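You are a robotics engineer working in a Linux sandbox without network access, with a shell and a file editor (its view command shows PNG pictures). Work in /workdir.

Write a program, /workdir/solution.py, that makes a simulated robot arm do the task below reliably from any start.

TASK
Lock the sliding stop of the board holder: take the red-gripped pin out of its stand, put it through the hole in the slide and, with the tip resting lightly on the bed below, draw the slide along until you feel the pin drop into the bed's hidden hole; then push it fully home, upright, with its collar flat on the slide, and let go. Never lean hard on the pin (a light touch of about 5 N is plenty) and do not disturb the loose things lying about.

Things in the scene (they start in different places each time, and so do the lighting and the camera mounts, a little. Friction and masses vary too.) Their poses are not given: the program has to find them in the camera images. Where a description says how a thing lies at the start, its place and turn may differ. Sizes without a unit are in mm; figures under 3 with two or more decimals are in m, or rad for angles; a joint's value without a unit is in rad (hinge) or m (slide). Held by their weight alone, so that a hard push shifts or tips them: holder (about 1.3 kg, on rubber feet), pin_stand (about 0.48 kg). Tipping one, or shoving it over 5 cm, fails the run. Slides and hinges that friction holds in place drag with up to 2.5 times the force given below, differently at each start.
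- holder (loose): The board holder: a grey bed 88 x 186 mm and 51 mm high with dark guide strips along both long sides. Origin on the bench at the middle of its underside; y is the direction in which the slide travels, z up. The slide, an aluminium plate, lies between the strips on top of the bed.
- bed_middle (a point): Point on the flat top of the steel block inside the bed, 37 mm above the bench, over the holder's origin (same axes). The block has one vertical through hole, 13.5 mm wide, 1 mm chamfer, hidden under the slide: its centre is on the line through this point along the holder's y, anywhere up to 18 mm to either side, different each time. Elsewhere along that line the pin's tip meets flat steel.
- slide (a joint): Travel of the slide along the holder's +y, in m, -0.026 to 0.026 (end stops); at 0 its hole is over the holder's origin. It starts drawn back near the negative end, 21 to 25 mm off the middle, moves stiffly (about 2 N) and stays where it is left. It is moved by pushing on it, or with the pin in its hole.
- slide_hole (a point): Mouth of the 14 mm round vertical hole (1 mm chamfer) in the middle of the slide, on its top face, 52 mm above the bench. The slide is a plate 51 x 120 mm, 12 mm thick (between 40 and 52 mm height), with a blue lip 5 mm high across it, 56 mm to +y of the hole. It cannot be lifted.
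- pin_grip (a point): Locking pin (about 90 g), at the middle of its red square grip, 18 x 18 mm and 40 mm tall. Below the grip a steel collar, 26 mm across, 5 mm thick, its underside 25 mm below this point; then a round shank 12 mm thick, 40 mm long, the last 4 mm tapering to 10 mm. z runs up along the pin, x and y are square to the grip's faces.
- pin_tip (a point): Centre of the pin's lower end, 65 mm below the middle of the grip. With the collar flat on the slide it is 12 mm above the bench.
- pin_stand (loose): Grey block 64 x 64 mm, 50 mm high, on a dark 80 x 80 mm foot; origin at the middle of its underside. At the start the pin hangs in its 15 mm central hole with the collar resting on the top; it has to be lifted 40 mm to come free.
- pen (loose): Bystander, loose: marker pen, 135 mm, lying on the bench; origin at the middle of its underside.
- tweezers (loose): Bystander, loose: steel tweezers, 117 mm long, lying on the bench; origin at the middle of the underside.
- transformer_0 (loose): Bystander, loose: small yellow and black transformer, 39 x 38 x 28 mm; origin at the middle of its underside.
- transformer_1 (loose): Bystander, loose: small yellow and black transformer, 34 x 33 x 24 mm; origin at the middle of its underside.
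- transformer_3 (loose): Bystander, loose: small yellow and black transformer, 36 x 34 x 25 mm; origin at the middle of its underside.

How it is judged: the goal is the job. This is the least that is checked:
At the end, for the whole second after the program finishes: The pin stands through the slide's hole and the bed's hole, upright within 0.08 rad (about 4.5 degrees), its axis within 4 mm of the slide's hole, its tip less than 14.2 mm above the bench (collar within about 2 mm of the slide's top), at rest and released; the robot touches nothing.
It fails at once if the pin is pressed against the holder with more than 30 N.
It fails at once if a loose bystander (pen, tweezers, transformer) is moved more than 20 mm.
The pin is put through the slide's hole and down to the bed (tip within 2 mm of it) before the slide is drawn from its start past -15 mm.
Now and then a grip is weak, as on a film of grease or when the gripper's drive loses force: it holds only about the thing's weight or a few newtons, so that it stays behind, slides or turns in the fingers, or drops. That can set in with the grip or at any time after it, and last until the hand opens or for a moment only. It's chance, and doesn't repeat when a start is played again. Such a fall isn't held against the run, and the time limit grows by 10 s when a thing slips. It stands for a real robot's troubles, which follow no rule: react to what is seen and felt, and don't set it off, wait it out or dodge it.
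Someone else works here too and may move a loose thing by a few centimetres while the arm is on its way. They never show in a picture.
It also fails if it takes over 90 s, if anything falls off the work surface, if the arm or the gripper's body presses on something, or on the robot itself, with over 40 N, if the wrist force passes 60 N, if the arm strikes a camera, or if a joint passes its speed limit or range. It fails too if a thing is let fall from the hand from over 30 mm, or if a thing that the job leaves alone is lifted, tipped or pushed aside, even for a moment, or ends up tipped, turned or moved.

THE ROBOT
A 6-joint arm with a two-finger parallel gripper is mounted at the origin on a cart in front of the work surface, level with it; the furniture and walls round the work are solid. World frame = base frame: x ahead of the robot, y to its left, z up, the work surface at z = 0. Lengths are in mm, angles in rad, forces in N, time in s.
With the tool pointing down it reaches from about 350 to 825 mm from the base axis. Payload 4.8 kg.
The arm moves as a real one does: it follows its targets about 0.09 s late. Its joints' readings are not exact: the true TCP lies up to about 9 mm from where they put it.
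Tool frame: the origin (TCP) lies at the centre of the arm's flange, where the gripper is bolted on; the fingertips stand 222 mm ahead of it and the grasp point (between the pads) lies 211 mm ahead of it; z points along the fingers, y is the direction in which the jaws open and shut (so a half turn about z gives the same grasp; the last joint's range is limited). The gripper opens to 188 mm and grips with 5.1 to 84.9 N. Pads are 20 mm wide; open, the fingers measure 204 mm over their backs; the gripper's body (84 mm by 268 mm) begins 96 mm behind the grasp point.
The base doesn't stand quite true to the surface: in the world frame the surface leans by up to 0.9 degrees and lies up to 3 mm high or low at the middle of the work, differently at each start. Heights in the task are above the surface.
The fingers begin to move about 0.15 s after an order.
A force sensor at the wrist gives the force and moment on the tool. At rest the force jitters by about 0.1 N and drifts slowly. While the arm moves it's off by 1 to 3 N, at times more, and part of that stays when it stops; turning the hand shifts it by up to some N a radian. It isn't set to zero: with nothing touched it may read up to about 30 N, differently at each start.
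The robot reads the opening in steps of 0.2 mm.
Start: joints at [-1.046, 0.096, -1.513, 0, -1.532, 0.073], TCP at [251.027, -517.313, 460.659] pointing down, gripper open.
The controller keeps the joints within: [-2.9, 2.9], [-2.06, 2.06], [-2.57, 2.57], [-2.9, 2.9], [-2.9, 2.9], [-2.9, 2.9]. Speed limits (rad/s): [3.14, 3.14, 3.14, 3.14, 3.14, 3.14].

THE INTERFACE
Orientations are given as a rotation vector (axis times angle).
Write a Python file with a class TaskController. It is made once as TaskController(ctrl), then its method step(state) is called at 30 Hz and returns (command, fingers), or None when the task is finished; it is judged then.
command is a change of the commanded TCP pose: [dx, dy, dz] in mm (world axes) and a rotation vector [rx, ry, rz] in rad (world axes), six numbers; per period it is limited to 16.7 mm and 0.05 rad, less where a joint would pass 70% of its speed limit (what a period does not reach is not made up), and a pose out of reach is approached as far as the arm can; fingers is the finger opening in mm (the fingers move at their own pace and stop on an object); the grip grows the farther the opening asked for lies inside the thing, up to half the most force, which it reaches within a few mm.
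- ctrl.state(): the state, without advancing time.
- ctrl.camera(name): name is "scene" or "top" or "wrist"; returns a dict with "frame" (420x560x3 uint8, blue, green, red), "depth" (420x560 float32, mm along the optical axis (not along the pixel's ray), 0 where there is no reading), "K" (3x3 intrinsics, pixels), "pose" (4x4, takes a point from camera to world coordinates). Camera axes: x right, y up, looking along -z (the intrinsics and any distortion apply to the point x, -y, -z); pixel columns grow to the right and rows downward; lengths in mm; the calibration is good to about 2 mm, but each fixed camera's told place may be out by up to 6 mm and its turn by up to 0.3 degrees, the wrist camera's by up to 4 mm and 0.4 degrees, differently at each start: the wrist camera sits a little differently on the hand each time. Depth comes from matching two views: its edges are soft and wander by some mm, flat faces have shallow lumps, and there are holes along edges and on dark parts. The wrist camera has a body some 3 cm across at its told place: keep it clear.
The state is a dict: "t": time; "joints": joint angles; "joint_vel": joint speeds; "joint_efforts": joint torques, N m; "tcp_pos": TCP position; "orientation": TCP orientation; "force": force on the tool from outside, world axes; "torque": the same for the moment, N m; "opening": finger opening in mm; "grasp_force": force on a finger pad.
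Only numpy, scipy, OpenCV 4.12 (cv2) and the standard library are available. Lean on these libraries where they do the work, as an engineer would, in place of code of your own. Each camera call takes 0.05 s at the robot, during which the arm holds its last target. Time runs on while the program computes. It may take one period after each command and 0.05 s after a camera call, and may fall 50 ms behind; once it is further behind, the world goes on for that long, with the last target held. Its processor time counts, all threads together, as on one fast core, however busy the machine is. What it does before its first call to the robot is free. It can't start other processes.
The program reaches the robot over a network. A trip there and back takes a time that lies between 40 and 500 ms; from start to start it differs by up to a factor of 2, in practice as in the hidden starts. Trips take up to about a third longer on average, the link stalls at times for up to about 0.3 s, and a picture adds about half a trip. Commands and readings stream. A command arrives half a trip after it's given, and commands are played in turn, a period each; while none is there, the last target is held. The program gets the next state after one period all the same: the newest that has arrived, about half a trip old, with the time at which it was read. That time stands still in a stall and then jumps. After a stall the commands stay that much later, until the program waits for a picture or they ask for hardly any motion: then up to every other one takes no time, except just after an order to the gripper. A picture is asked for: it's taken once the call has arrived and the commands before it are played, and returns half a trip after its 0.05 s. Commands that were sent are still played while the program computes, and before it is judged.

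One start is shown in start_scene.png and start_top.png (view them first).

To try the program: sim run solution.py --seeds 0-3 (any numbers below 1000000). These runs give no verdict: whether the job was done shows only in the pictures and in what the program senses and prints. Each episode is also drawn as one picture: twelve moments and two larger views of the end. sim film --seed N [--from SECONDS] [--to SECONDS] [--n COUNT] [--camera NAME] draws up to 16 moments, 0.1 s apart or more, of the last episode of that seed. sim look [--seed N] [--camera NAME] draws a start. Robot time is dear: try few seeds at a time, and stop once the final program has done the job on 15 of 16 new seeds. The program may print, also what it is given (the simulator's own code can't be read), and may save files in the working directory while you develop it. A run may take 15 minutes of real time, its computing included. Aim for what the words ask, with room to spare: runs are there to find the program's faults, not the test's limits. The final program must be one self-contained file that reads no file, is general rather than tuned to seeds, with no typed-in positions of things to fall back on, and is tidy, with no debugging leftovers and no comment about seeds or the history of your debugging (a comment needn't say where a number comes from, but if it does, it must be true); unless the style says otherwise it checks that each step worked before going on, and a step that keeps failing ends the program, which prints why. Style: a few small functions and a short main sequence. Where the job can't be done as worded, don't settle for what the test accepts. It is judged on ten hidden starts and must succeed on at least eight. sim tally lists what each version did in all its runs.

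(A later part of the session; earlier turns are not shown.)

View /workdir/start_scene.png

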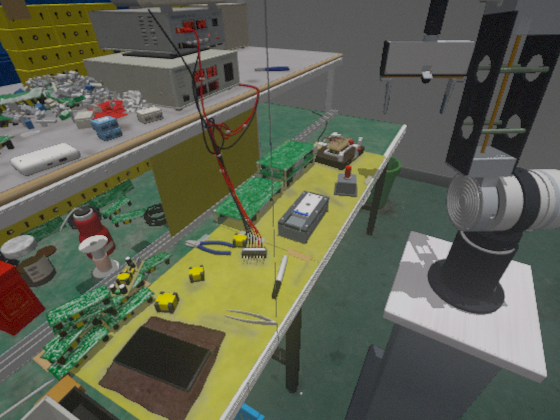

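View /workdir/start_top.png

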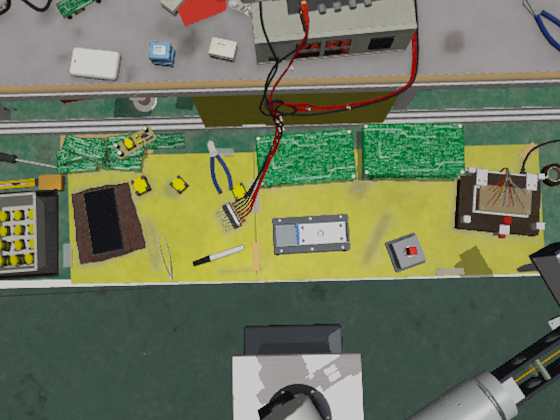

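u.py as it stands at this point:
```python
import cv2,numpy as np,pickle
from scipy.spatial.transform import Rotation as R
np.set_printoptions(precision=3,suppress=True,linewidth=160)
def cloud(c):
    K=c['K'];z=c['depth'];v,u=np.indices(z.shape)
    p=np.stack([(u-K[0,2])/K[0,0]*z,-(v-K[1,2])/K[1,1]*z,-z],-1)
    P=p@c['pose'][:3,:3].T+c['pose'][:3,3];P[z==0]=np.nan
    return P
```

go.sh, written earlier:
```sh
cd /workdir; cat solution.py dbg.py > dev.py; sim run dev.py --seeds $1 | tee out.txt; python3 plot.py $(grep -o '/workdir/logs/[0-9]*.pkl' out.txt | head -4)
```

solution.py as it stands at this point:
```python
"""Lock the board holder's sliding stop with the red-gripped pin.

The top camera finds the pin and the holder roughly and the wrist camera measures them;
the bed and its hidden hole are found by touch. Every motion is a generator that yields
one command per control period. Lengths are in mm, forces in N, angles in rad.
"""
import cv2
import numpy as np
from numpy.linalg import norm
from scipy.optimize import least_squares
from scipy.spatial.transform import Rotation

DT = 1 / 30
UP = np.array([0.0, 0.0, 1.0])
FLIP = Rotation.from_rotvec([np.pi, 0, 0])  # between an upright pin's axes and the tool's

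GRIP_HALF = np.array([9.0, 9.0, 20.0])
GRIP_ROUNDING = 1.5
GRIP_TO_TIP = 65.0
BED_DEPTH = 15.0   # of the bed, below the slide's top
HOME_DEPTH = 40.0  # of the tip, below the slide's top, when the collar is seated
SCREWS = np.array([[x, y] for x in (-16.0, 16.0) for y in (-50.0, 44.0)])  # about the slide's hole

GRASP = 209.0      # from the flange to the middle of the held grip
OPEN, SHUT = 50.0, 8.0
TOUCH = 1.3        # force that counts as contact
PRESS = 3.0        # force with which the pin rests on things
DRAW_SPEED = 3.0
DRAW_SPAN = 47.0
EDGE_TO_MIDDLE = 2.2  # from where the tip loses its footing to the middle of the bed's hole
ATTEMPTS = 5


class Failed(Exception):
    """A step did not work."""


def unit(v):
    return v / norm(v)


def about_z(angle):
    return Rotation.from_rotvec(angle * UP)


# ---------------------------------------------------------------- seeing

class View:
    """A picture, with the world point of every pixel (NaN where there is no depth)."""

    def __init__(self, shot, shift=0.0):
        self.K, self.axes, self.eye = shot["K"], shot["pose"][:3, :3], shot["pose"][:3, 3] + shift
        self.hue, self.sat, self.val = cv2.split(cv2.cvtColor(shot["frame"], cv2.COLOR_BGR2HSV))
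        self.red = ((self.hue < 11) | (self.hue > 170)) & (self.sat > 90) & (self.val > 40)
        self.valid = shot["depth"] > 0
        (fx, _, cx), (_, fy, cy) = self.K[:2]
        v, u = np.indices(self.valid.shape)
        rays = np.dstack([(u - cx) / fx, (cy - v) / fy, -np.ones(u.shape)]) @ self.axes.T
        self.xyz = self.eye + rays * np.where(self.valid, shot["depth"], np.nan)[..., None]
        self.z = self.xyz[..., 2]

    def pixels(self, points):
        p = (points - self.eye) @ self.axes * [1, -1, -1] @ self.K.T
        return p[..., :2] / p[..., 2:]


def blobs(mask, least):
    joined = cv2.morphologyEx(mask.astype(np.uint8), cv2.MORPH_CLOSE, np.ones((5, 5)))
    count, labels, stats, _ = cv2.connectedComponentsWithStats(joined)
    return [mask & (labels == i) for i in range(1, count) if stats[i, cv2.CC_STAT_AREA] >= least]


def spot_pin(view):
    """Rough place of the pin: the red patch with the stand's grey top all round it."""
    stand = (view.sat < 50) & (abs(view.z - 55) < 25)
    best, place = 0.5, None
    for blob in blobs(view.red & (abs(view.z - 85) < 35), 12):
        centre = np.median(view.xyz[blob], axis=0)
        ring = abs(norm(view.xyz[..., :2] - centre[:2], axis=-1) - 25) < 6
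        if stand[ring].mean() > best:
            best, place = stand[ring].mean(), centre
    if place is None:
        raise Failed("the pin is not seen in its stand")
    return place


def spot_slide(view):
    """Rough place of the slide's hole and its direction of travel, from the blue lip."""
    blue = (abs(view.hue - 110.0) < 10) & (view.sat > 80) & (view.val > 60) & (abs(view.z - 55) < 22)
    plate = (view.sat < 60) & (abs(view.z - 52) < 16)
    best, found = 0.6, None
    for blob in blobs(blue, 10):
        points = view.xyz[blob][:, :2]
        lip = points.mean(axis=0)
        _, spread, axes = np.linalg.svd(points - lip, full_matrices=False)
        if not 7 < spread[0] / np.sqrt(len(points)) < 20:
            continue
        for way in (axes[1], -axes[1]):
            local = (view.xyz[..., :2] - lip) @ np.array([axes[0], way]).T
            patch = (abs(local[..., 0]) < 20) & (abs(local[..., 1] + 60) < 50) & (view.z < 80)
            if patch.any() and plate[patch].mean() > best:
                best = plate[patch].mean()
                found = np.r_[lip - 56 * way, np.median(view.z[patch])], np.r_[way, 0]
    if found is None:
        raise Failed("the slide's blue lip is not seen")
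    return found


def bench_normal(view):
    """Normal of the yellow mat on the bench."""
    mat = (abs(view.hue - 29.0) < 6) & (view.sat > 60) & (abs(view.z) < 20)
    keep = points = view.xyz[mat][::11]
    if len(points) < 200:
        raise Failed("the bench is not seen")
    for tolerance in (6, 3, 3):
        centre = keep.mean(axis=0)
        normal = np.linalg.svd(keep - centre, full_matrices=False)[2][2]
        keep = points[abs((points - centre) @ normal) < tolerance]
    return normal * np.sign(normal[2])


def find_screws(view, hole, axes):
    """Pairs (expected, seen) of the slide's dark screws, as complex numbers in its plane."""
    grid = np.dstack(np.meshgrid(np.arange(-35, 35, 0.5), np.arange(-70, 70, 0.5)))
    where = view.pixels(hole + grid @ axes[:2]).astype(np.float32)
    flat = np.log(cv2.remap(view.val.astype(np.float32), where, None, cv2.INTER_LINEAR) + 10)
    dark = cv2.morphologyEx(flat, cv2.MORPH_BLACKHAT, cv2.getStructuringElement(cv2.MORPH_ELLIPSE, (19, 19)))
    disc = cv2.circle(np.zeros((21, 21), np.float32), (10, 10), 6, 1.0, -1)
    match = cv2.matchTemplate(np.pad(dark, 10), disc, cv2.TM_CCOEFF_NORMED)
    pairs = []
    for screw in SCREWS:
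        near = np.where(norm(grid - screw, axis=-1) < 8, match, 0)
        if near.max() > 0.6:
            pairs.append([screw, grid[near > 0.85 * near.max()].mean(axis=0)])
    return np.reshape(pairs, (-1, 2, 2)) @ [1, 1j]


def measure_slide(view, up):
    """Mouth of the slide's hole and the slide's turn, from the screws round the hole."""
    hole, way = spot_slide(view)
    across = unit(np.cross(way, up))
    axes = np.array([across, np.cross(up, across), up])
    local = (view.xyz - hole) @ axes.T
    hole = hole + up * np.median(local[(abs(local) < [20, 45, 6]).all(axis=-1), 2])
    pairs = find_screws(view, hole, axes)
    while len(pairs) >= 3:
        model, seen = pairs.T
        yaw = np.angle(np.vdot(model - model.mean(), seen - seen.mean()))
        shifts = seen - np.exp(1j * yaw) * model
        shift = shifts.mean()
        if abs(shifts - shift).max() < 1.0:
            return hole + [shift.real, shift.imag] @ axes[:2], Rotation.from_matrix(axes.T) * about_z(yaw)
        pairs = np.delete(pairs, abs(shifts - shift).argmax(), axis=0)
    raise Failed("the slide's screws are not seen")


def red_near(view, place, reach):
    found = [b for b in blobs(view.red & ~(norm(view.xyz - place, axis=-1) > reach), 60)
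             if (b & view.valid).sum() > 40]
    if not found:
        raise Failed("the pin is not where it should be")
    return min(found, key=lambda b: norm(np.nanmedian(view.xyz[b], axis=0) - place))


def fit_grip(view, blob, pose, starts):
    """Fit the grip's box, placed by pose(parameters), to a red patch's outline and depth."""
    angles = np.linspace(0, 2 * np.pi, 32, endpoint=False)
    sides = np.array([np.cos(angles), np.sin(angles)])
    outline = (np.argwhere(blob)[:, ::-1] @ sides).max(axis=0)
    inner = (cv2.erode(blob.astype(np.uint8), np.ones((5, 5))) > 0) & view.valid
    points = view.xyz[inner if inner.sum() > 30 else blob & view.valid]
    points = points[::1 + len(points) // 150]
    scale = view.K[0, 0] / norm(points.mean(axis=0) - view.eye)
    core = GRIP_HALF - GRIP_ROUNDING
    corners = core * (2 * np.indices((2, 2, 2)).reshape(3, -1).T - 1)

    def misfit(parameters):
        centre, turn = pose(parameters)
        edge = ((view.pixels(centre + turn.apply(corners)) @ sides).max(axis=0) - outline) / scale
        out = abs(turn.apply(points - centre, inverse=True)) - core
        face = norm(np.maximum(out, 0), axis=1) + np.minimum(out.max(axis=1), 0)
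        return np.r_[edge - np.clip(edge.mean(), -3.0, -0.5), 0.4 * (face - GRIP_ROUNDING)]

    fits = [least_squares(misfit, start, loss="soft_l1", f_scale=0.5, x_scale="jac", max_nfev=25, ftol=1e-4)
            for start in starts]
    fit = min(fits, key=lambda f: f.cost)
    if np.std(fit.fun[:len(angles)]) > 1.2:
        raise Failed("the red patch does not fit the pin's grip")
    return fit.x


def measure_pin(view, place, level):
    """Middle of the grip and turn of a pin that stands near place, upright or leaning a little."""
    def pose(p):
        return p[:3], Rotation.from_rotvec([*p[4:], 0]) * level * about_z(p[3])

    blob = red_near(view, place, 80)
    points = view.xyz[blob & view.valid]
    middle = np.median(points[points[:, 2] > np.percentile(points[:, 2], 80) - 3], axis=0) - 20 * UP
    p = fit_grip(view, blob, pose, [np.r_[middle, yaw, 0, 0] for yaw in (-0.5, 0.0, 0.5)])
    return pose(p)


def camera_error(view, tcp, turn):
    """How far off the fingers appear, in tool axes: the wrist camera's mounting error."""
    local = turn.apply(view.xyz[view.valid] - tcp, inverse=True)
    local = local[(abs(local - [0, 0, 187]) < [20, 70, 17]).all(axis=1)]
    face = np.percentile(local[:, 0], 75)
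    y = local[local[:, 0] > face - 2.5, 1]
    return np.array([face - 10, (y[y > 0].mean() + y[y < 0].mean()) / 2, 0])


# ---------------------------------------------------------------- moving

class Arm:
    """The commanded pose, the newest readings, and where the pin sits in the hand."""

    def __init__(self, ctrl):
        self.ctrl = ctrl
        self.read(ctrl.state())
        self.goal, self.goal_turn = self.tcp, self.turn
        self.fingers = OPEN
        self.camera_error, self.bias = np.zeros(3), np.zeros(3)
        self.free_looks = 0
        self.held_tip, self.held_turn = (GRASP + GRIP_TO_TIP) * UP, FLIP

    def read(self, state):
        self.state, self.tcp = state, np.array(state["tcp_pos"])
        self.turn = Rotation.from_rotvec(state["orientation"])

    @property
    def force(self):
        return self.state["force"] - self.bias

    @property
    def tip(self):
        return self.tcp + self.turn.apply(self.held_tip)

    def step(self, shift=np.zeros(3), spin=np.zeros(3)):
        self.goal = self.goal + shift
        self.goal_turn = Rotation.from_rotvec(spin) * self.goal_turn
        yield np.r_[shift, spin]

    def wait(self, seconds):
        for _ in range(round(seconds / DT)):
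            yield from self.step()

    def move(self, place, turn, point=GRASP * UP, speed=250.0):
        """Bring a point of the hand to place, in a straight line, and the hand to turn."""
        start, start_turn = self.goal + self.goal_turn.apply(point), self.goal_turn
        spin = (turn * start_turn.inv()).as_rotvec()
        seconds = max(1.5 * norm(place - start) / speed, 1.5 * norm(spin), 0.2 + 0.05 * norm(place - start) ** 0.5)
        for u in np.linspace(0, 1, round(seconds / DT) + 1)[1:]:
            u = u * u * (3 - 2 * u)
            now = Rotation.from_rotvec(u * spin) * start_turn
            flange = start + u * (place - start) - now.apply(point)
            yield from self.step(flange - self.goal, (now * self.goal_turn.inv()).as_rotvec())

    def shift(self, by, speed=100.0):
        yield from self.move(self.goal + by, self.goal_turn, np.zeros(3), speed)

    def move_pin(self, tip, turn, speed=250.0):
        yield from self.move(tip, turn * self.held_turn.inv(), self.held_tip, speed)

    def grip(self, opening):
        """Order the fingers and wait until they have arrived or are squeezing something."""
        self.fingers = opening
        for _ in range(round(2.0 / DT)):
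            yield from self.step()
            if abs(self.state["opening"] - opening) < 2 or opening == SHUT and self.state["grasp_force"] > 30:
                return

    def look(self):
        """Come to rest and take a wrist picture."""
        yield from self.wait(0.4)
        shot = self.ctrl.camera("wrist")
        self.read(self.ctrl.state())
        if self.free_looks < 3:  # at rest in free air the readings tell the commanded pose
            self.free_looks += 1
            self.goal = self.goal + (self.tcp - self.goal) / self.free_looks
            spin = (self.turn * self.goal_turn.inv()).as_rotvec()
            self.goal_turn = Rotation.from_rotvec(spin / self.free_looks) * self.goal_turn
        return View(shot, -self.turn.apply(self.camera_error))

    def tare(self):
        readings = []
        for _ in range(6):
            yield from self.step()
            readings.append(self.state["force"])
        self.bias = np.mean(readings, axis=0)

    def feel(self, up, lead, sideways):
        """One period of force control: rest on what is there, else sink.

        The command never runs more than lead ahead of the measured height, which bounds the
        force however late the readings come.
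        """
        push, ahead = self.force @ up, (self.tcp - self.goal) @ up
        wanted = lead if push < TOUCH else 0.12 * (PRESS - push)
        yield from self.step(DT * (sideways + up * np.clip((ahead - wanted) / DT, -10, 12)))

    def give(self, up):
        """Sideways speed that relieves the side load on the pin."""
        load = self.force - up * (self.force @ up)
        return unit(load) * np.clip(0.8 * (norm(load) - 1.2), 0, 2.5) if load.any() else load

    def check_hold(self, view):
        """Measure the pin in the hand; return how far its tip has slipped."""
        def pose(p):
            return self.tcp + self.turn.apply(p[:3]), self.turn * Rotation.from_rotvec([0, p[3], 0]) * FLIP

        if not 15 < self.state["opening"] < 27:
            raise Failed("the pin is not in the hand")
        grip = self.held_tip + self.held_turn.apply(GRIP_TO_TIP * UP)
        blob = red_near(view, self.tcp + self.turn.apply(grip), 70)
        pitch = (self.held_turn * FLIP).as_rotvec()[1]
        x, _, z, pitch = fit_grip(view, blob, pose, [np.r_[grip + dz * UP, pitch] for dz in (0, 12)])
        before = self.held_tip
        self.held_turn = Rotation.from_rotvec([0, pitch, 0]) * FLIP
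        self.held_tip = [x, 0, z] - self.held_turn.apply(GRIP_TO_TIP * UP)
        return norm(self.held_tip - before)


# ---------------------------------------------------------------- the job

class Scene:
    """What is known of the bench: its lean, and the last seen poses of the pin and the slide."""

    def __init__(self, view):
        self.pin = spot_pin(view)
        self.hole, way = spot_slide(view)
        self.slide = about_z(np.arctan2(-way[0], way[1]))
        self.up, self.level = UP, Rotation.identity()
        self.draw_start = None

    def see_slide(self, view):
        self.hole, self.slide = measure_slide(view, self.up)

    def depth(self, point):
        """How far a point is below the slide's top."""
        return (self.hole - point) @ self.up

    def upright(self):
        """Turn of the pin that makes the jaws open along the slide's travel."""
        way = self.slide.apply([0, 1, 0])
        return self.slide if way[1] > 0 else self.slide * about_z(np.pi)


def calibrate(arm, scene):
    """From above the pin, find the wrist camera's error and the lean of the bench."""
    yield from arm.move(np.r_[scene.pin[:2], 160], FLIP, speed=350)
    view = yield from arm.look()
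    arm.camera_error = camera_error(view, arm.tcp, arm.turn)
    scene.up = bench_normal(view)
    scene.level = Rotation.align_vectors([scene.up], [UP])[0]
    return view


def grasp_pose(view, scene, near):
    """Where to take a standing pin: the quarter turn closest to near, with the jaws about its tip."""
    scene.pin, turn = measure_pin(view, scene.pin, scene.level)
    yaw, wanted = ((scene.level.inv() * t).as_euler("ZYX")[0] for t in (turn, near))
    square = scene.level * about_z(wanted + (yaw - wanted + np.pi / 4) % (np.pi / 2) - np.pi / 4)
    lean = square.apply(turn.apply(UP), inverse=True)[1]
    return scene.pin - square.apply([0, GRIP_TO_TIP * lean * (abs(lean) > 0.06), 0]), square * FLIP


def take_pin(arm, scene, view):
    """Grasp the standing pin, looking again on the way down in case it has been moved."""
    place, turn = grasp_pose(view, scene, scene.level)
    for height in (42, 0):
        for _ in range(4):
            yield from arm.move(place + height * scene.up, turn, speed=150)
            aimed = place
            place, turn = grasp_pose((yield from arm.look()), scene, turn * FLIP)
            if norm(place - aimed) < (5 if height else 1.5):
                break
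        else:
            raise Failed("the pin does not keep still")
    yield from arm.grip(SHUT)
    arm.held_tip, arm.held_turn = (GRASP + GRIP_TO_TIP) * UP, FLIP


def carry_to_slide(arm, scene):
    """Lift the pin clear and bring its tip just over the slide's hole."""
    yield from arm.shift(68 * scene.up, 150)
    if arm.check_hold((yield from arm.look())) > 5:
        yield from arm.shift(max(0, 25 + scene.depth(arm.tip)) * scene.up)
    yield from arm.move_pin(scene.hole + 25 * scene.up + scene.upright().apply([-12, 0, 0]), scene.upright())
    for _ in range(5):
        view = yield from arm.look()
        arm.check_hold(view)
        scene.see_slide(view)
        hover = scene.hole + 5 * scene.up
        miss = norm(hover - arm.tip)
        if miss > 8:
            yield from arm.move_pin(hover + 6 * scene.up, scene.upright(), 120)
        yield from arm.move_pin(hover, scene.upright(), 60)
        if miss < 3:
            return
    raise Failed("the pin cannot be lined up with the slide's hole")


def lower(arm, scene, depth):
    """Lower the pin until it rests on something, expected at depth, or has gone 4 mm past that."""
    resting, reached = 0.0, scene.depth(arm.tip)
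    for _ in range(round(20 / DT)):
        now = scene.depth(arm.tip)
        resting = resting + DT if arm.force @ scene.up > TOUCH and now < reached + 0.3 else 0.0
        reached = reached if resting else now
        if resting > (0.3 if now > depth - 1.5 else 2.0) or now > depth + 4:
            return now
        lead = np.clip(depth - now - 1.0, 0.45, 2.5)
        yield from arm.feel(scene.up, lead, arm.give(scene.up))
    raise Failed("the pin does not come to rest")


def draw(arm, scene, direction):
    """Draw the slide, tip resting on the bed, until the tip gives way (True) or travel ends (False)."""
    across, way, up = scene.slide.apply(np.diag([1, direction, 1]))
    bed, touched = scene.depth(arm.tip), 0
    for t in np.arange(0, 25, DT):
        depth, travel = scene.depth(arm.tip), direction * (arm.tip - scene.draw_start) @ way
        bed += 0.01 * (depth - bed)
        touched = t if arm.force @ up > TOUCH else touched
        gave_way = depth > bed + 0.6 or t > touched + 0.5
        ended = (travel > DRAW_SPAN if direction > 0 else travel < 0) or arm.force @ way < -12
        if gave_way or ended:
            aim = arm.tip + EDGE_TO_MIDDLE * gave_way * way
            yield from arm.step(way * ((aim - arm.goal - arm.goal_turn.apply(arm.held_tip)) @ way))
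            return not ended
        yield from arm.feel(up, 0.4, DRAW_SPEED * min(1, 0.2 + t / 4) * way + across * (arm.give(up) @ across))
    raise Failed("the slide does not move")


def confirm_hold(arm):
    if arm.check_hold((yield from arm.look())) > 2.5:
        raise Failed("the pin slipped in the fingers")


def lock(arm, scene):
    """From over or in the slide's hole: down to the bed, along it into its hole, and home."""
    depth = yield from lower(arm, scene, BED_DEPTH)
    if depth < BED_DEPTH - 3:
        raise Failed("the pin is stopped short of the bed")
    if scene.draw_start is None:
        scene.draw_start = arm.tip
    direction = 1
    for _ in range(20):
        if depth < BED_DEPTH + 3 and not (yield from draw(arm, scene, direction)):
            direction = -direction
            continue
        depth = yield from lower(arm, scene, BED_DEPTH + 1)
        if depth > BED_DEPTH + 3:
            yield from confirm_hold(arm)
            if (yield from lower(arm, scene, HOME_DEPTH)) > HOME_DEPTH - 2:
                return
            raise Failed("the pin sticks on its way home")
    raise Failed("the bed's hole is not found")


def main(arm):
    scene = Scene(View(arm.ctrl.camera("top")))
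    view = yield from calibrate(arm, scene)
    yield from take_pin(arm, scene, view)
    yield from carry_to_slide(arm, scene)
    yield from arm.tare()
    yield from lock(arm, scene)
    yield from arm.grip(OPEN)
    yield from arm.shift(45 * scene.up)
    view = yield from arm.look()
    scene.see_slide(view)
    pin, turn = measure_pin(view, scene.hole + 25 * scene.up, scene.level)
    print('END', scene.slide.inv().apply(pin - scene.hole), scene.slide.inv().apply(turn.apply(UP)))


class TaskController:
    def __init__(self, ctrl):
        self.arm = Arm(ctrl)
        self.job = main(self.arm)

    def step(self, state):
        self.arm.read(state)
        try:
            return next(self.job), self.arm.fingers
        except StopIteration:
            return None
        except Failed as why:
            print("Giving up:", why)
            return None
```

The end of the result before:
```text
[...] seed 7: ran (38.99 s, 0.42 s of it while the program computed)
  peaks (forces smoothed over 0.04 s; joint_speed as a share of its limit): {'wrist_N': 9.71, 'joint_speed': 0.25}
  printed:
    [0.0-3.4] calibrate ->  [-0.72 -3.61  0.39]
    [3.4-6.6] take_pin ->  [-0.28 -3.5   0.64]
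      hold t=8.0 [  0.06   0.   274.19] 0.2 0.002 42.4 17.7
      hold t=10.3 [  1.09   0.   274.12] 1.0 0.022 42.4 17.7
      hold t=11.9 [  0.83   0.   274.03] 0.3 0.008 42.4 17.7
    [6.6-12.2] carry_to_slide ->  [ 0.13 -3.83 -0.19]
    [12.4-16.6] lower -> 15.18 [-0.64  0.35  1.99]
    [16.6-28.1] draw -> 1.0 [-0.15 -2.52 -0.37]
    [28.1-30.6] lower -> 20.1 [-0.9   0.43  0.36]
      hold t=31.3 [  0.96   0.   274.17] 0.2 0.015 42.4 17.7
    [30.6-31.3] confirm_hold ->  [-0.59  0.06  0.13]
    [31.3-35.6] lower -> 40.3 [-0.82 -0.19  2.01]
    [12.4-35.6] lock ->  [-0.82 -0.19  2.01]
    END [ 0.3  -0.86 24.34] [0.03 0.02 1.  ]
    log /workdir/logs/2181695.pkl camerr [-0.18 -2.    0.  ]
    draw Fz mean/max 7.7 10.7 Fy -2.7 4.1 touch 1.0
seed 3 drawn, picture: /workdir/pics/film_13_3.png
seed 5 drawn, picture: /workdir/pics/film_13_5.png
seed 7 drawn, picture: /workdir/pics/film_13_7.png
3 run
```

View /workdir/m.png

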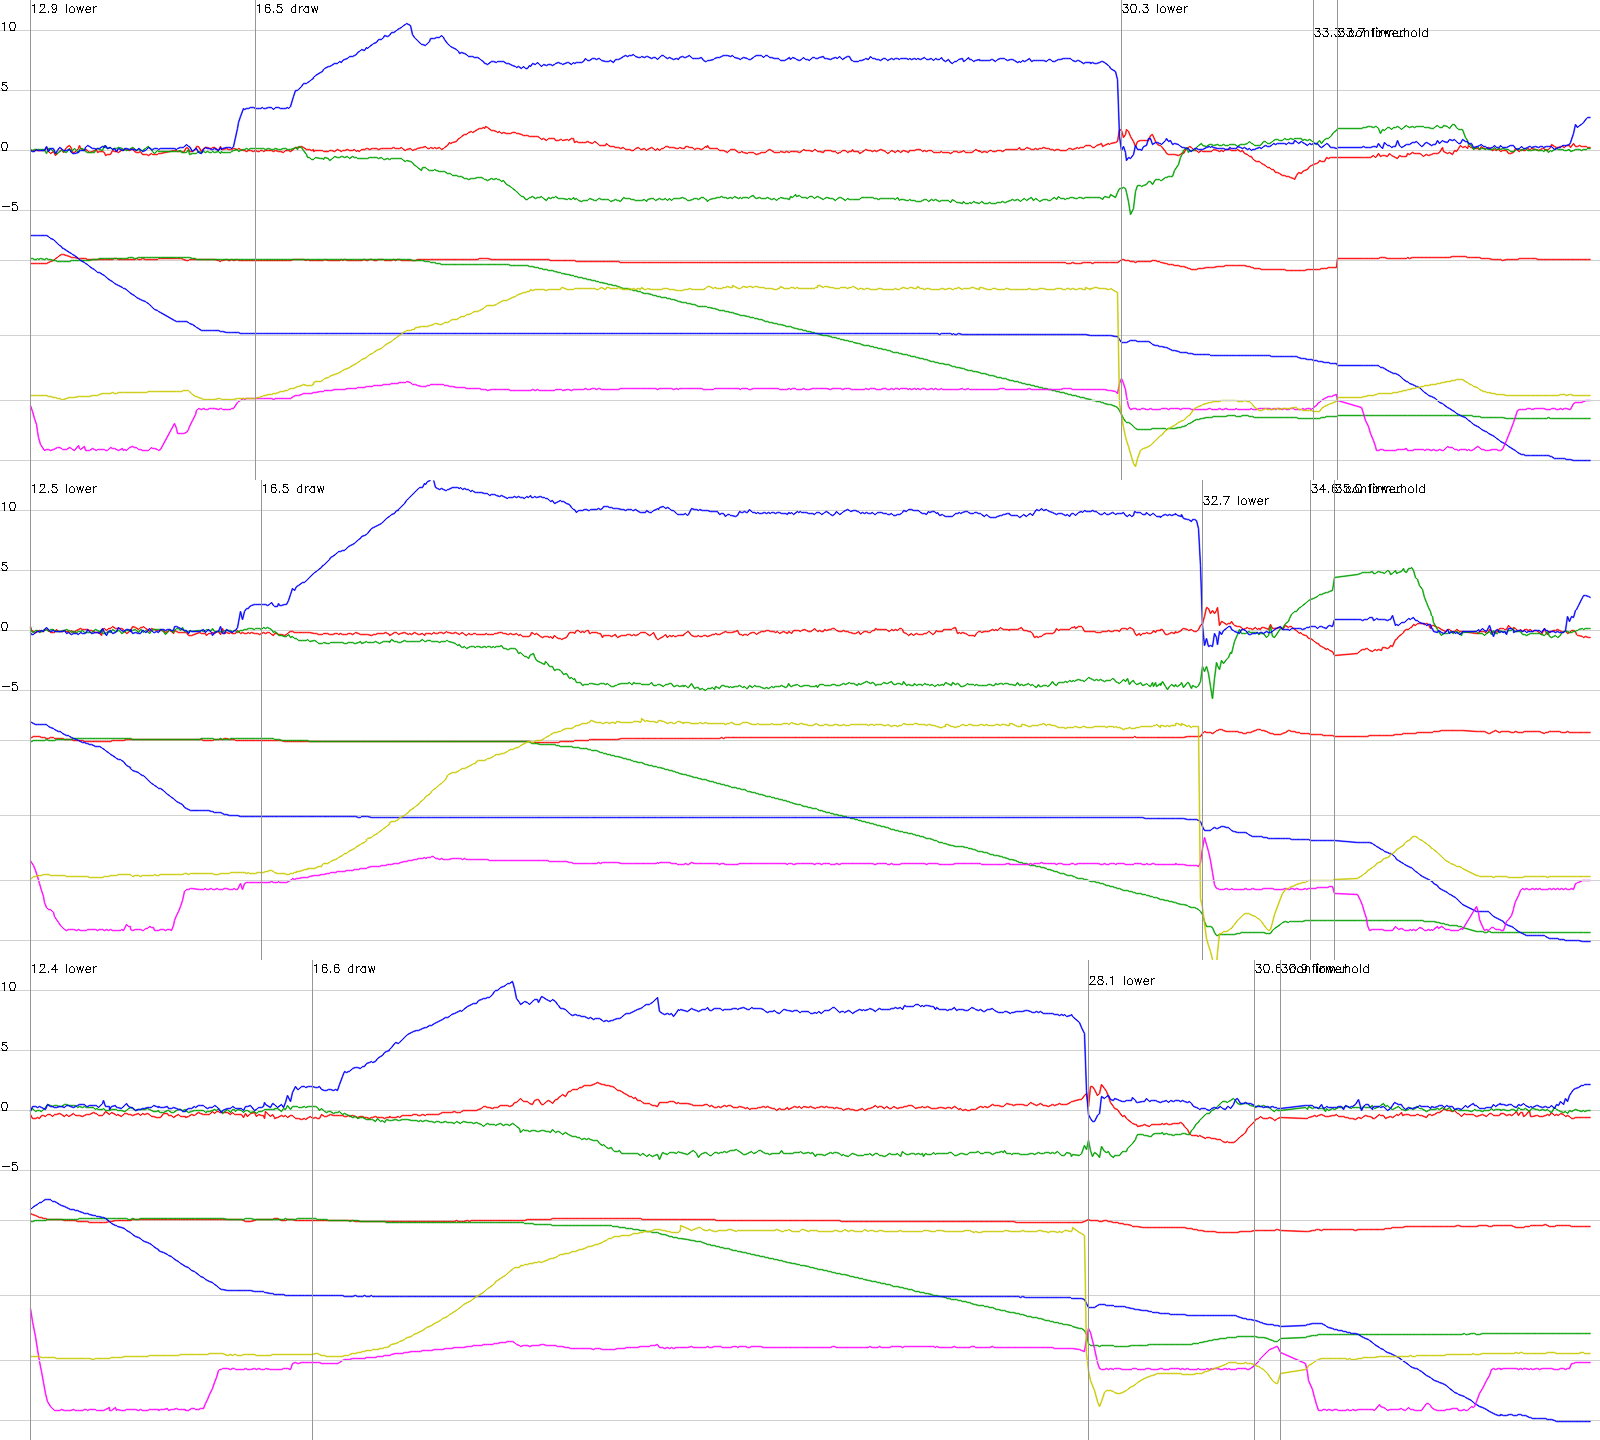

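```bash
cd /workdir; python3 - <<'E'
s=open('solution.py').read()
s=s.replace('''class Failed(Exception):
    """A step did not work."""
''','''class Failed(Exception):
    """A step did not work."""


class Regrasp(Failed):
    """The pin has slipped or stuck, and it is safe to open the hand and take it afresh."""
''')
s=s.replace('''            raise Failed("the pin is not in the hand")''','''            raise Regrasp("the pin is not in the hand")''')
s=s.replace('''        push, ahead = self.force @ up''','''        if self.state["grasp_force"] < FIRM and self.supported:
            raise Regrasp("the grip has gone slack")
        push, ahead = self.force @ up''') if 0 else s
s=s.replace('self.state["grasp_force"] > 30:','self.state["grasp_force"] > FIRM:')
s=s.replace("OPEN, SHUT = 50.0, 8.0\n","OPEN, SHUT = 50.0, 8.0\nFIRM = 25.0        # finger force of a sound grip\nPIN_WEIGHT = 0.9\n")
a=s.index("    yield from arm.grip(SHUT)\n");b=s.index("def lower(")
s=s[:a]+'''    yield from arm.tare()
    yield from arm.grip(SHUT)
    arm.bias = arm.bias - PIN_WEIGHT * UP
    arm.held_tip, arm.held_turn = (GRASP + GRIP_TO_TIP) * UP, FLIP
    if arm.state["grasp_force"] < FIRM:
        raise Regrasp("the fingers do not hold the pin firmly")


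def survey(arm, scene):
    """Measure the held pin and the slide, backing off for a wider view if need be."""
    for last in (False, False, True):
        view = yield from arm.look()
        try:
            arm.check_hold(view)
            return scene.see_slide(view)
        except Failed as why:
            if last or isinstance(why, Regrasp):
                raise
        yield from arm.shift(40 * scene.up + arm.turn.apply([-15, 0, 0]))


def carry_to_slide(arm, scene):
    """Lift the pin out of its stand and carry it over the slide."""
    yield from arm.shift(68 * scene.up, 150)
    if arm.check_hold((yield from arm.look())) > 5:
        yield from arm.shift(max(0, 25 + scene.depth(arm.tip)) * scene.up)
    yield from arm.move_pin(scene.hole + 25 * scene.up + scene.upright().apply([-12, 0, 0]), scene.upright())


def insert(arm, scene):
    """Line the pin up with the slide's hole, until a fresh look agrees, and put it through."""
    for _ in range(7):
        yield from survey(arm, scene)
        hover = scene.hole + 5 * scene.up
        miss = norm(hover - arm.tip)
        if miss > 8:
            yield from arm.move_pin(hover + 6 * scene.up, scene.upright(), 120)
        yield from arm.move_pin(hover, scene.upright(), 60)
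        if miss < 3:
            yield from arm.wait(0.3)
            yield from arm.tare()
            if (yield from lower(arm, scene, BED_DEPTH)) > BED_DEPTH - 3:
                return
            yield from arm.shift((8 + scene.depth(arm.tip)) * scene.up)
    raise Failed("the pin does not go into the slide's hole")


def straighten(arm, scene):
    """Stand a pin that was taken afresh in the slide's hole upright again."""
    arm.check_hold((yield from arm.look()))
    yield from arm.move_pin(scene.hole - (scene.depth(arm.tip) - 1.5) * scene.up, scene.upright(), 30)
    yield from arm.wait(0.5)
    yield from lower(arm, scene, BED_DEPTH)


'''+s[b:]
a=s.index("def draw(");b=s.index("class TaskController")
s=s[:a]+'''def draw(arm, scene, direction):
    """Draw the slide, tip resting on the bed, until the tip gives way (True) or travel ends (False)."""
    across, way, up = scene.slide.apply(np.diag([1, direction, 1]))
    bed, footing, touched = scene.depth(arm.tip), arm.tip, 0.0
    for t in np.arange(0, 25, DT):
        if arm.state["grasp_force"] < FIRM:
            raise Regrasp("the grip has gone slack")
        depth, travel = scene.depth(arm.tip), direction * (arm.tip - scene.draw_start) @ way
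        bed += 0.01 * (depth - bed)
        sunk = depth > bed + 0.6
        if arm.force @ up > TOUCH and not sunk:
            footing, touched = arm.tip, t
        ended = (travel > DRAW_SPAN if direction > 0 else travel < 0) or arm.force @ way < -10
        if ended or sunk or t > touched + 0.5:
            aim = arm.tip if ended else footing + EDGE_TO_MIDDLE * way
            yield from arm.step(way * ((aim - arm.goal - arm.goal_turn.apply(arm.held_tip)) @ way))
            return not ended
        speed = DRAW_SPEED * min(1, 0.4 + t / 2)
        yield from arm.feel(up, 0.45, speed * way + across * (arm.give(up) @ across))
    raise Regrasp("the slide does not move")


def find_bed_hole(arm, scene):
    """Draw the slide along, and back if need be, until the pin has dropped into the bed."""
    if scene.draw_start is None:
        scene.draw_start = arm.tip
    direction = 1
    for _ in range(25):
        if scene.depth(arm.tip) > BED_DEPTH + 2.5:
            if arm.check_hold((yield from arm.look())) > 3:
                raise Regrasp("the pin has slid in the fingers")
            if scene.depth(arm.tip) > BED_DEPTH + 2.5:
                return
        if not (yield from draw(arm, scene, direction)):
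            direction = -direction
        yield from lower(arm, scene, BED_DEPTH + 1)
    raise Failed("the bed's hole is not found")


def let_go(arm, scene):
    """Open the hand, back off and see where the pin is. Returns the picture."""
    yield from arm.grip(OPEN)
    yield from arm.shift(45 * scene.up)
    view = yield from arm.look()
    scene.see_pin(view)
    return view


def main(arm):
    scene = Scene(View(arm.ctrl.camera("top")))
    view = yield from calibrate(arm, scene)
    for _ in range(ATTEMPTS):
        try:
            yield from take_pin(arm, scene, view)
            if scene.pin_in_slide():
                yield from straighten(arm, scene)
            else:
                yield from carry_to_slide(arm, scene)
                yield from insert(arm, scene)
            yield from find_bed_hole(arm, scene)
            yield from lower(arm, scene, HOME_DEPTH)
        except Regrasp as why:
            print("Taking the pin afresh:", why)
        view = yield from let_go(arm, scene)
        if scene.pin_is_home():
            print("The pin is home.")
            return
    raise Failed("the pin is still not home")


'''+s[b:]
s=s.replace('''    def depth(self, point):''','''    def see_pin(self, view):
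        self.pin, self.pin_turn = measure_pin(view, self.pin, self.level)

    def pin_in_slide(self):
        across = np.cross(self.pin - self.hole, self.up)
        return norm(across) < 15 and self.depth(self.pin) > -GRIP_TO_TIP

    def pin_is_home(self):
        return (norm(np.cross(self.pin - self.hole, self.up)) < 3.5
                and abs(self.depth(self.pin) + GRIP_TO_TIP - HOME_DEPTH) < 1.5)

    def depth(self, point):''')
s=s.replace('''    scene.pin, turn = measure_pin(view, scene.pin, scene.level)
''','''    scene.see_pin(view)
    turn = scene.pin_turn
''')
s=s.replace('''    yield from arm.grip(OPEN)
    yield from arm.shift(45 * scene.up)
    view = yield from arm.look()
    scene.see_pin(view)
''','''    at_slide = scene.depth(arm.tip) > 0 and arm.state["opening"] > 15 and scene.draw_start is not None
    if at_slide:
        scene.pin = arm.tip + GRIP_TO_TIP * scene.up
    yield from arm.grip(OPEN)
    yield from arm.shift(45 * scene.up)
    view = yield from arm.look()
    if at_slide:
        scene.see_slide(view)
    scene.see_pin(view)
    print('END', scene.slide.inv().apply(scene.pin - scene.hole), scene.slide.inv().apply(scene.pin_turn.apply(UP)))
''')
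open('solution.py','w').write(s)
E
cat > brief.sh <<'E'
grep -v -E "calibrate|take_pin ->|carry_to|survey ->|insert ->|find_bed_hole ->|let_go ->|drawn|printed" out.txt | sed 's/peaks (.*limit)://'
E
bash go.sh 10-19 >/dev/null; bash brief.sh
```

```text
seed 10: ran (37.04 s, 0.58 s of it while the program computed)
   {'wrist_N': 13.24, 'joint_speed': 0.48}
      hold t=7.5 [  0.94   0.   273.08] 1.3 0.006 42.4 17.7
      hold t=9.2 [  1.01   0.   272.32] 0.8 0.002 42.4 17.7
      hold t=10.7 [  0.82   0.   272.73] 0.5 -0.001 42.4 17.7
    [11.5-14.5] lower -> 14.47 [-0.05  0.23  5.01]
    [14.5-28.4] draw -> 1.0 [-0.2  -2.86 10.74]
    [28.4-30.0] lower -> 20.12 [-1.6   3.9   0.92]
      hold t=30.6 [  0.77   0.   273.06] 0.3 0.004 42.5 17.7
    [30.6-33.7] lower -> 39.79 [-0.81  0.04  4.52]
    END [-0.91  0.7  25.01] [0. 0. 1.]
    The pin is home.
    log /workdir/logs/2183617.pkl camerr [-2.68 -3.31  0.  ]
    draw Fz mean/max 12.0 13.9 Fy -3.6 4.7 touch 1.0
seed 11: ran (29.72 s, 0.52 s of it while the program computed)
   {'wrist_N': 7.2, 'joint_speed': 0.25}
      hold t=7.2 [ -0.67   0.   273.91] 0.7 -0.012 42.4 17.7
      hold t=8.9 [ -0.12   0.   273.9 ] 0.5 0.003 42.4 17.7
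      hold t=10.4 [ -0.01   0.   273.8 ] 0.2 -0.003 42.4 17.7
    [11.2-14.8] lower -> 15.23 [-0.22  0.77  2.68]
    [14.8-19.1] draw -> 1.0 [ 1.51 -2.4  -0.79]
    [19.1-22.6] lower -> 20.02 [0.07 0.16 0.18]
      hold t=23.3 [ -0.08   0.   273.8 ] 0.1 -0.001 42.4 17.7
    [23.3-26.4] lower -> 40.11 [-0.33  0.14  2.51]
    END [ 0.15 -0.72 24.69] [ 0.01 -0.01  1.  ]
    The pin is home.
    log /workdir/logs/2183572.pkl camerr [-3.37  0.28  0.  ]
    draw Fz mean/max 4.7 7.7 Fy -1.6 3.5 touch 0.99
seed 12: ran (35.58 s, 0.48 s of it while the program computed)
   {'wrist_N': 9.52, 'joint_speed': 0.33}
      hold t=8.7 [ -0.61   0.   273.67] 0.7 -0.019 42.4 17.7
      hold t=10.9 [  0.68   0.   273.43] 1.3 0.002 42.4 17.7
      hold t=12.4 [  0.56   0.   273.42] 0.1 -0.005 42.4 17.7
    [13.2-16.7] lower -> 14.65 [-0.15 -0.    3.2 ]
    [16.7-25.9] draw -> 1.0 [ 0.71 -3.04 -1.04]
    [25.9-27.6] lower -> 20.01 [-0.11  0.1   0.01]
      hold t=28.3 [ -0.09   0.   273.58] 0.7 -0.009 42.4 17.7
    [28.3-32.1] lower -> 39.88 [0.02 0.38 4.27]
    END [-0.1  -0.57 24.84] [0.01 0.01 1.  ]
    The pin is home.
    log /workdir/logs/2183620.pkl camerr [ 0.42 -1.64  0.  ]
    draw Fz mean/max 8.2 10.7 Fy -3.3 4.8 touch 1.0
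seed 13: ran (42.79 s, 0.68 s of it while the program computed)
   {'wrist_N': 10.82, 'joint_speed': 0.39}; upsets: ['holder was moved 32 mm at 1.5 s']
      hold t=8.8 [ -0.9    0.   274.15] 0.9 -0.01 42.4 17.7
      hold t=11.0 [ -0.12   0.   273.54] 1.0 0.003 42.4 17.7
      hold t=12.6 [ -0.04   0.   273.47] 0.1 -0.002 42.4 17.7
    [13.4-17.4] lower -> 14.89 [0.18 0.49 3.83]
    [17.4-32.0] draw -> 1.0 [ 1.62 -3.6  -1.61]
    [32.0-34.9] lower -> 20.03 [-1.08  1.3   0.04]
      hold t=35.6 [ -0.44   0.   273.68] 0.4 -0.005 42.4 17.7
    [35.6-39.3] lower -> 40.1 [-0.88  1.13  3.42]
    END [ 0.47 -0.81 24.79] [0.01 0.01 1.  ]
    The pin is home.
    log /workdir/logs/2183792.pkl camerr [-0.41  1.32  0.  ]
    draw Fz mean/max 8.5 11.6 Fy -2.7 3.8 touch 1.0
seed 14: ran (37.26 s, 0.51 s of it while the program computed)
   {'wrist_N': 9.04, 'joint_speed': 0.33}
      hold t=8.8 [ -0.73   0.   273.75] 0.8 -0.018 42.4 17.7
      hold t=11.1 [ -0.24   0.   273.57] 0.5 -0.01 42.4 17.7
      hold t=12.7 [ -0.21   0.   273.33] 0.2 -0.014 42.4 17.7
    [13.4-17.6] lower -> 14.5 [0.09 0.21 3.87]
    [17.6-25.3] draw -> 1.0 [ 0.58 -3.77 -0.51]
    [25.3-29.2] lower -> 20.0 [-0.47  0.43  0.36]
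      hold t=30.0 [ -0.67   0.   273.55] 0.5 -0.015 42.4 17.7
    [30.0-33.7] lower -> 39.68 [-0.81  0.8   4.42]
    END [-0.72 -0.66 24.8 ] [0. 0. 1.]
    The pin is home.
    log /workdir/logs/2184237.pkl camerr [-2.24 -0.08  0.  ]
    draw Fz mean/max 8.4 11.6 Fy -2.7 3.8 touch 1.0
seed 15: ran (32.02 s, 0.38 s of it while the program computed)
   {'wrist_N': 4.76, 'joint_speed': 0.21}
      hold t=7.6 [  0.83   0.   274.05] 0.8 -0.004 42.0 17.7
      hold t=10.0 [  1.28   0.   273.82] 0.5 0.009 42.0 17.7
      hold t=11.5 [  0.9    0.   273.58] 0.4 -0.007 42.0 17.7
    [12.3-16.9] lower -> 14.69 [-0.03  0.34  3.25]
    [16.9-19.6] draw -> 1.0 [-0.65 -3.33  0.25]
    [19.6-23.5] lower -> 20.05 [ 0.15  0.36 -0.43]
      hold t=24.3 [  0.99   0.   273.99] 0.4 0.001 42.0 17.7
    [24.3-28.4] lower -> 39.92 [0.11 0.41 2.29]
    END [-1.07 -1.37 24.94] [0.02 0.01 1.  ]
    The pin is home.
    log /workdir/logs/2184293.pkl camerr [-0.08 -4.38  0.  ]
    draw Fz mean/max 2.3 3.2 Fy -1.0 3.2 touch 0.86
seed 16: ran (47.57 s, 0.82 s of it while the program computed)
   {'wrist_N': 9.47, 'joint_speed': 0.26}; upsets: ['holder was moved 20 mm at 1.7 s']
      hold t=8.4 [ -1.25   0.   274.57] 1.4 -0.016 42.4 17.7
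      hold t=10.7 [ -0.93   0.   279.19] 4.6 -0.019 42.4 17.7
      hold t=12.4 [ -1.2    0.   279.13] 0.3 -0.023 42.4 17.7
    [13.3-18.0] lower -> 15.62 [-0.29  0.32  2.95]
    [18.0-34.3] draw -> 1.0 [ 1.1  -3.54  0.15]
    [34.3-37.8] lower -> 20.07 [1.31 4.11 1.03]
      hold t=38.6 [ -1.54   0.   279.73] 0.7 -0.022 42.4 17.7
    [38.6-44.0] lower -> 41.06 [0.41 0.36 2.93]
    END [-0.9   0.67 24.67] [0.02 0.01 1.  ]
    The pin is home.
    log /workdir/logs/2184537.pkl camerr [-2.17 -1.3   0.  ]
    draw Fz mean/max 7.7 10.8 Fy -4.0 5.6 touch 1.0
seed 17: ran (47.03 s, 0.66 s of it while the program computed)
   {'wrist_N': 11.56, 'joint_speed': 0.25}
      hold t=7.5 [  2.63   0.   275.1 ] 2.9 0.026 11.4 17.9
      hold t=9.3 [  2.94   0.   274.74] 0.5 0.029 11.4 17.9
      hold t=10.9 [  2.31   0.   274.86] 0.7 0.018 11.4 17.9
    [11.7-15.2] lower -> 14.78 [0.19 0.64 1.69]
    [15.2-15.2] draw FAILED the grip has gone slack
    [15.2-15.2] find_bed_hole FAILED the grip has gone slack
    Taking the pin afresh: the grip has gone slack
    END [ 0.48 -1.44 49.86] [0.02 0.01 1.  ]
      hold t=21.0 [ -0.31   0.   273.73] 0.4 -0.012 42.4 17.7
    [21.8-23.9] lower -> 14.92 [-0.1  -0.08  4.43]
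    [20.3-23.9] straighten ->  [-0.1  -0.08  4.43]
    [23.9-36.0] draw -> 1.0 [ 0.37 -3.07 -0.9 ]
    [36.0-37.1] lower -> 17.37 [-5.31 -3.02  1.6 ]
    [37.1-37.7] draw -> 1.0 [-3.69 -1.59  1.01]
    [37.7-39.6] lower -> 20.06 [ 0.4  -2.29  0.87]
      hold t=40.4 [ -0.4    0.   273.85] 0.1 -0.012 42.4 17.7
    [40.4-43.6] lower -> 39.68 [0.25 0.09 3.17]
    END [-1.03 -0.48 24.89] [0.01 0.01 1.  ]
    The pin is home.
    log /workdir/logs/2184710.pkl camerr [ 1.72 -1.46  0.  ]
    draw Fz mean/max 8.6 11.7 Fy -3.9 5.2 touch 0.98
seed 18: ran (39.52 s, 0.28 s of it while the program computed)
   {'wrist_N': 10.22, 'joint_speed': 0.33}; upsets: ['holder was moved 35 mm at 1.8 s']
      hold t=8.0 [ -0.19   0.   274.41] 0.5 -0.01 42.4 17.7
      hold t=9.9 [ -0.3    0.   274.06] 0.4 -0.015 42.4 17.7
      hold t=11.4 [  0.24   0.   273.88] 0.6 -0.01 42.4 17.7
    [12.1-16.1] lower -> 15.11 [-0.45  0.33  1.61]
    [16.1-28.9] draw -> 1.0 [-0.62 -2.94 -0.3 ]
    [28.9-32.1] lower -> 20.02 [ 0.04 -0.01  0.19]
      hold t=32.7 [ -0.1    0.   274.31] 0.5 -0.013 42.4 17.7
    [32.7-36.2] lower -> 40.56 [0.15 0.16 2.14]
    END [-0.75 -0.53 24.62] [0.02 0.03 1.  ]
    The pin is home.
    log /workdir/logs/2184986.pkl camerr [-2.72 -0.09  0.  ]
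    draw Fz mean/max 7.8 10.1 Fy -3.2 4.4 touch 1.0
seed 19: ran (14.16 s, 0.41 s of it while the program computed)
   {'wrist_N': 4.61, 'joint_speed': 0.26}
      hold t=8.4 [  0.25   0.   273.41] 0.6 0.003 42.4 17.7
    [10.1-10.8] survey FAILED the pin is not in the hand
    [10.1-10.8] insert FAILED the pin is not in the hand
    Taking the pin afresh: the pin is not in the hand
    [10.8-12.7] let_go FAILED the red patch does not fit the pin's grip
    Giving up: the red patch does not fit the pin's grip
    log /workdir/logs/2184935.pkl camerr [-1.72 -2.71  0.  ]
10 run
```

```bash
cd /workdir; sim film --seed 19 --from 8.4 --to 11 --n 12 --camera wrist; cat > a8.py <<'E'
from u import *
from scipy.optimize import least_squares
L,P=pickle.load(open('logs/2184935.pkl','rb'))
cv2.imwrite('m.png',np.hstack([p[1]['frame'] for p in P[-3:]]))
for l in L:
    if 8.3<l[0]<10.5: print(round(l[0],2),l[2],l[4],round(l[5],1),round(l[6],1))
import glob
S=[l[7] for f in glob.glob('logs/*') for l in pickle.load(open(f,'rb'))[0][:300:15]]+[l[0] for l in pickle.load(open('d1.pkl','rb'))[0][::5]]
q=np.array([s['joints'] for s in S]);X=np.array([s['tcp_pos'] for s in S]);O=R.from_rotvec([s['orientation'] for s in S])
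def fk(p,sg):
    z=lambda a:R.from_rotvec(a[:,None]*[0,0,1]);y=lambda a:R.from_rotvec(a[:,None]*[0,1,0])
    r=z(q[:,0]);x=r.apply([p[0],0,p[1]]);r=r*y(q[:,1]);x+=r.apply([p[2],0,p[3]]);r=r*y(-q[:,2]);x+=r.apply([p[4],0,p[5]]);r=r*z(sg*q[:,3])*y(-q[:,4]);x+=r.apply([0,0,p[6]]);return x,r
for sg in(1,-1):
    f=least_squares(lambda p:(fk(p,sg)[0]-X).ravel(),np.zeros(7));print(f.x,f.fun.std(),abs(fk(f.x,sg)[1].apply([0,0,1])-O.apply([0,0,1])).max())
E
python3 a8.py
```

View /workdir/m.png

```text
picture: /workdir/pics/part_0_19.png
8.47 [-25.667 275.16   37.923] [-0.151  0.184 -0.548] 42.4 17.7
8.52 [-25.66  275.162  37.926] [ 0.086  0.164 -0.639] 42.4 17.7
8.56 [-25.688 275.151  37.896] [-0.095  0.223 -0.674] 42.4 17.7
8.57 [-25.672 275.156  37.923] [ 0.023  0.208 -0.562] 42.4 17.7
8.59 [-25.665 275.149  37.924] [ 0.102  0.12  -0.502] 42.4 17.7
8.63 [-25.566 275.205  38.04 ] [-0.065  0.38  -0.587] 17.9 17.9
8.67 [-25.456 275.226  38.182] [-0.119  0.263 -0.096] 8.6 17.9
8.71 [-25.306 275.056  38.249] [-0.273  0.842 -0.035] 7.1 17.9
8.74 [-25.15  274.329  38.242] [-0.15   0.739 -0.478] 6.9 17.9
8.79 [-24.469 272.357  38.762] [-0.028  1.257 -0.367] 6.7 17.7
8.82 [-23.93  270.938  39.163] [-0.249  0.908  0.635] 0.0 14.2
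8.85 [-23.142 268.567  39.732] [-0.105  1.063  0.326] 0.0 11.0
8.89 [-22.003 264.867  40.396] [0.591 1.541 1.523] 0.0 9.3
8.93 [-21.53  261.128  40.565] [0.361 0.955 0.875] 0.0 8.7
8.96 [-21.58  256.783  40.244] [-0.727  0.778  0.341] 0.0 8.3
8.98 [-21.685 253.178  39.85 ] [-1.129  0.307  0.41 ] 0.0 8.3
9.01 [-21.64  249.382  39.544] [-0.195 -0.254  0.443] 0.0 8.1
9.04 [-21.415 244.021  39.24 ] [-0.917  0.222  0.417] 0.0 8.1
9.09 [-20.933 235.324  38.859] [-0.133 -0.216 -0.03 ] 0.0 8.1
9.11 [-20.779 232.227  38.719] [-0.978 -0.714  0.277] 0.0 8.1
9.15 [-20.45  224.826  38.341] [-0.559 -0.381  0.312] 0.0 8.1
9.18 [-20.175 219.205  38.089] [-0.915  0.009  0.626] 0.0 8.1
9.2 [-20.011 216.457  37.975] [-0.344 -0.21   1.153] 0.0 8.1
9.23 [-19.737 210.944  37.704] [-0.732  0.084  1.189] 0.0 8.1
9.28 [-19.346 203.044  37.312] [-0.991  0.958  0.783] 0.0 8.1
9.31 [-18.876 195.354  37.021] [-0.403 -0.152 -0.1  ] 0.0 8.1
9.34 [-18.55  187.961  36.649] [-0.905  1.012  0.502] 0.0 8.1
9.38 [-18.204 180.253  36.408] [0.179 1.231 0.25 ] 0.0 8.1
9.42 [-17.558 170.239  36.422] [0.846 1.523 0.049] 0.0 8.1
9.45 [-17.18  162.193  36.486] [0.966 1.497 1.044] 0.0 8.1
9.48 [-17.02  154.017  36.407] [0.57  1.009 0.85 ] 0.0 8.1
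9.52 [-16.944 145.8    36.031] [0.873 1.09  1.449] 0.0 8.1
9.56 [-17.596 135.509  34.777] [ 0.445 -0.079  0.985] 0.0 8.1
9.57 [-17.764 133.459  34.474] [0.163 0.36  0.491] 0.0 8.1
9.6 [-18.337 125.287  33.367] [-0.363  0.82  -1.111] 0.0 8.1
9.66 [-18.391 110.911  32.382] [0.179 0.839 0.263] 0.0 8.1
9.68 [-18.175 104.778  32.131] [0.009 1.253 0.861] 0.0 8.1
9.72 [-17.891  94.809  31.664] [0.192 0.396 1.868] 0.0 8.1
9.76 [-17.663  87.009  31.292] [ 0.162 -0.189  1.373] 0.0 8.1
9.78 [-17.497  81.262  31.006] [-0.374  0.063  1.973] 0.0 8.1
9.81 [-17.295  75.623  30.746] [-0.593 -0.606  1.599] 0.0 8.1
9.84 [-17.003  68.282  30.388] [-0.315  0.133  1.708] 0.0 8.1
9.88 [-16.715  59.434  29.982] [-0.288 -0.221  1.416] 0.0 8.1
9.92 [-16.549  52.655  29.65 ] [ 0.137 -0.007  0.35 ] 0.0 8.1
9.94 [-16.425  47.752  29.409] [ 0.136 -0.277  0.177] 0.0 8.1
9.97 [-16.318  43.016  29.172] [-0.022  0.459  0.177] 0.0 8.1
10.02 [-16.026  33.971  28.734] [-0.574  0.341 -0.235] 0.0 8.1
10.05 [-15.754  28.26   28.467] [ 0.23  -0.341 -0.007] 0.0 8.1
10.08 [-15.622  22.851  28.221] [-0.236 -0.268  0.988] 0.0 8.1
10.12 [-15.539  17.701  28.006] [-0.497 -0.279  1.837] 0.0 8.1
10.14 [-15.53   14.037  27.827] [-1.216 -1.053  1.247] 0.0 8.1
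10.18 [-15.377   9.353  27.606] [-0.449 -0.549  1.288] 0.0 8.1
10.22 [-15.329   3.845  27.208] [-1.364 -3.152  1.318] 0.0 8.1
10.24 [-15.12    1.693  26.956] [-1.146 -2.644  0.795] 0.0 8.1
10.28 [-14.529  -0.06   26.516] [-0.078 -0.6    0.303] 0.0 8.1
10.32 [-14.269  -1.421  26.233] [-0.148 -1.137  0.698] 0.0 8.1
10.34 [-14.109  -2.047  26.045] [-0.191 -1.442  0.795] 0.0 8.1
10.39 [-13.752  -1.987  25.698] [-0.035  0.098  0.432] 0.0 8.1
10.42 [-13.632  -1.937  25.599] [ 0.175 -0.014  0.497] 0.0 8.1
10.45 [-13.495  -1.92   25.493] [-0.064  0.106  0.796] 0.0 8.1
10.47 [-13.438  -1.894  25.397] [-0.086  0.247  0.626] 0.0 8.1
[   0.449  -19.453    0.312  382.205   -5.371  535.879 -114.97 ] 17.681494753123907 1.0217521273503394e-15
[ -1.883 411.713   0.786 388.657   3.556 537.872 313.533] 17.597769374836382 0.03327922117746593
```

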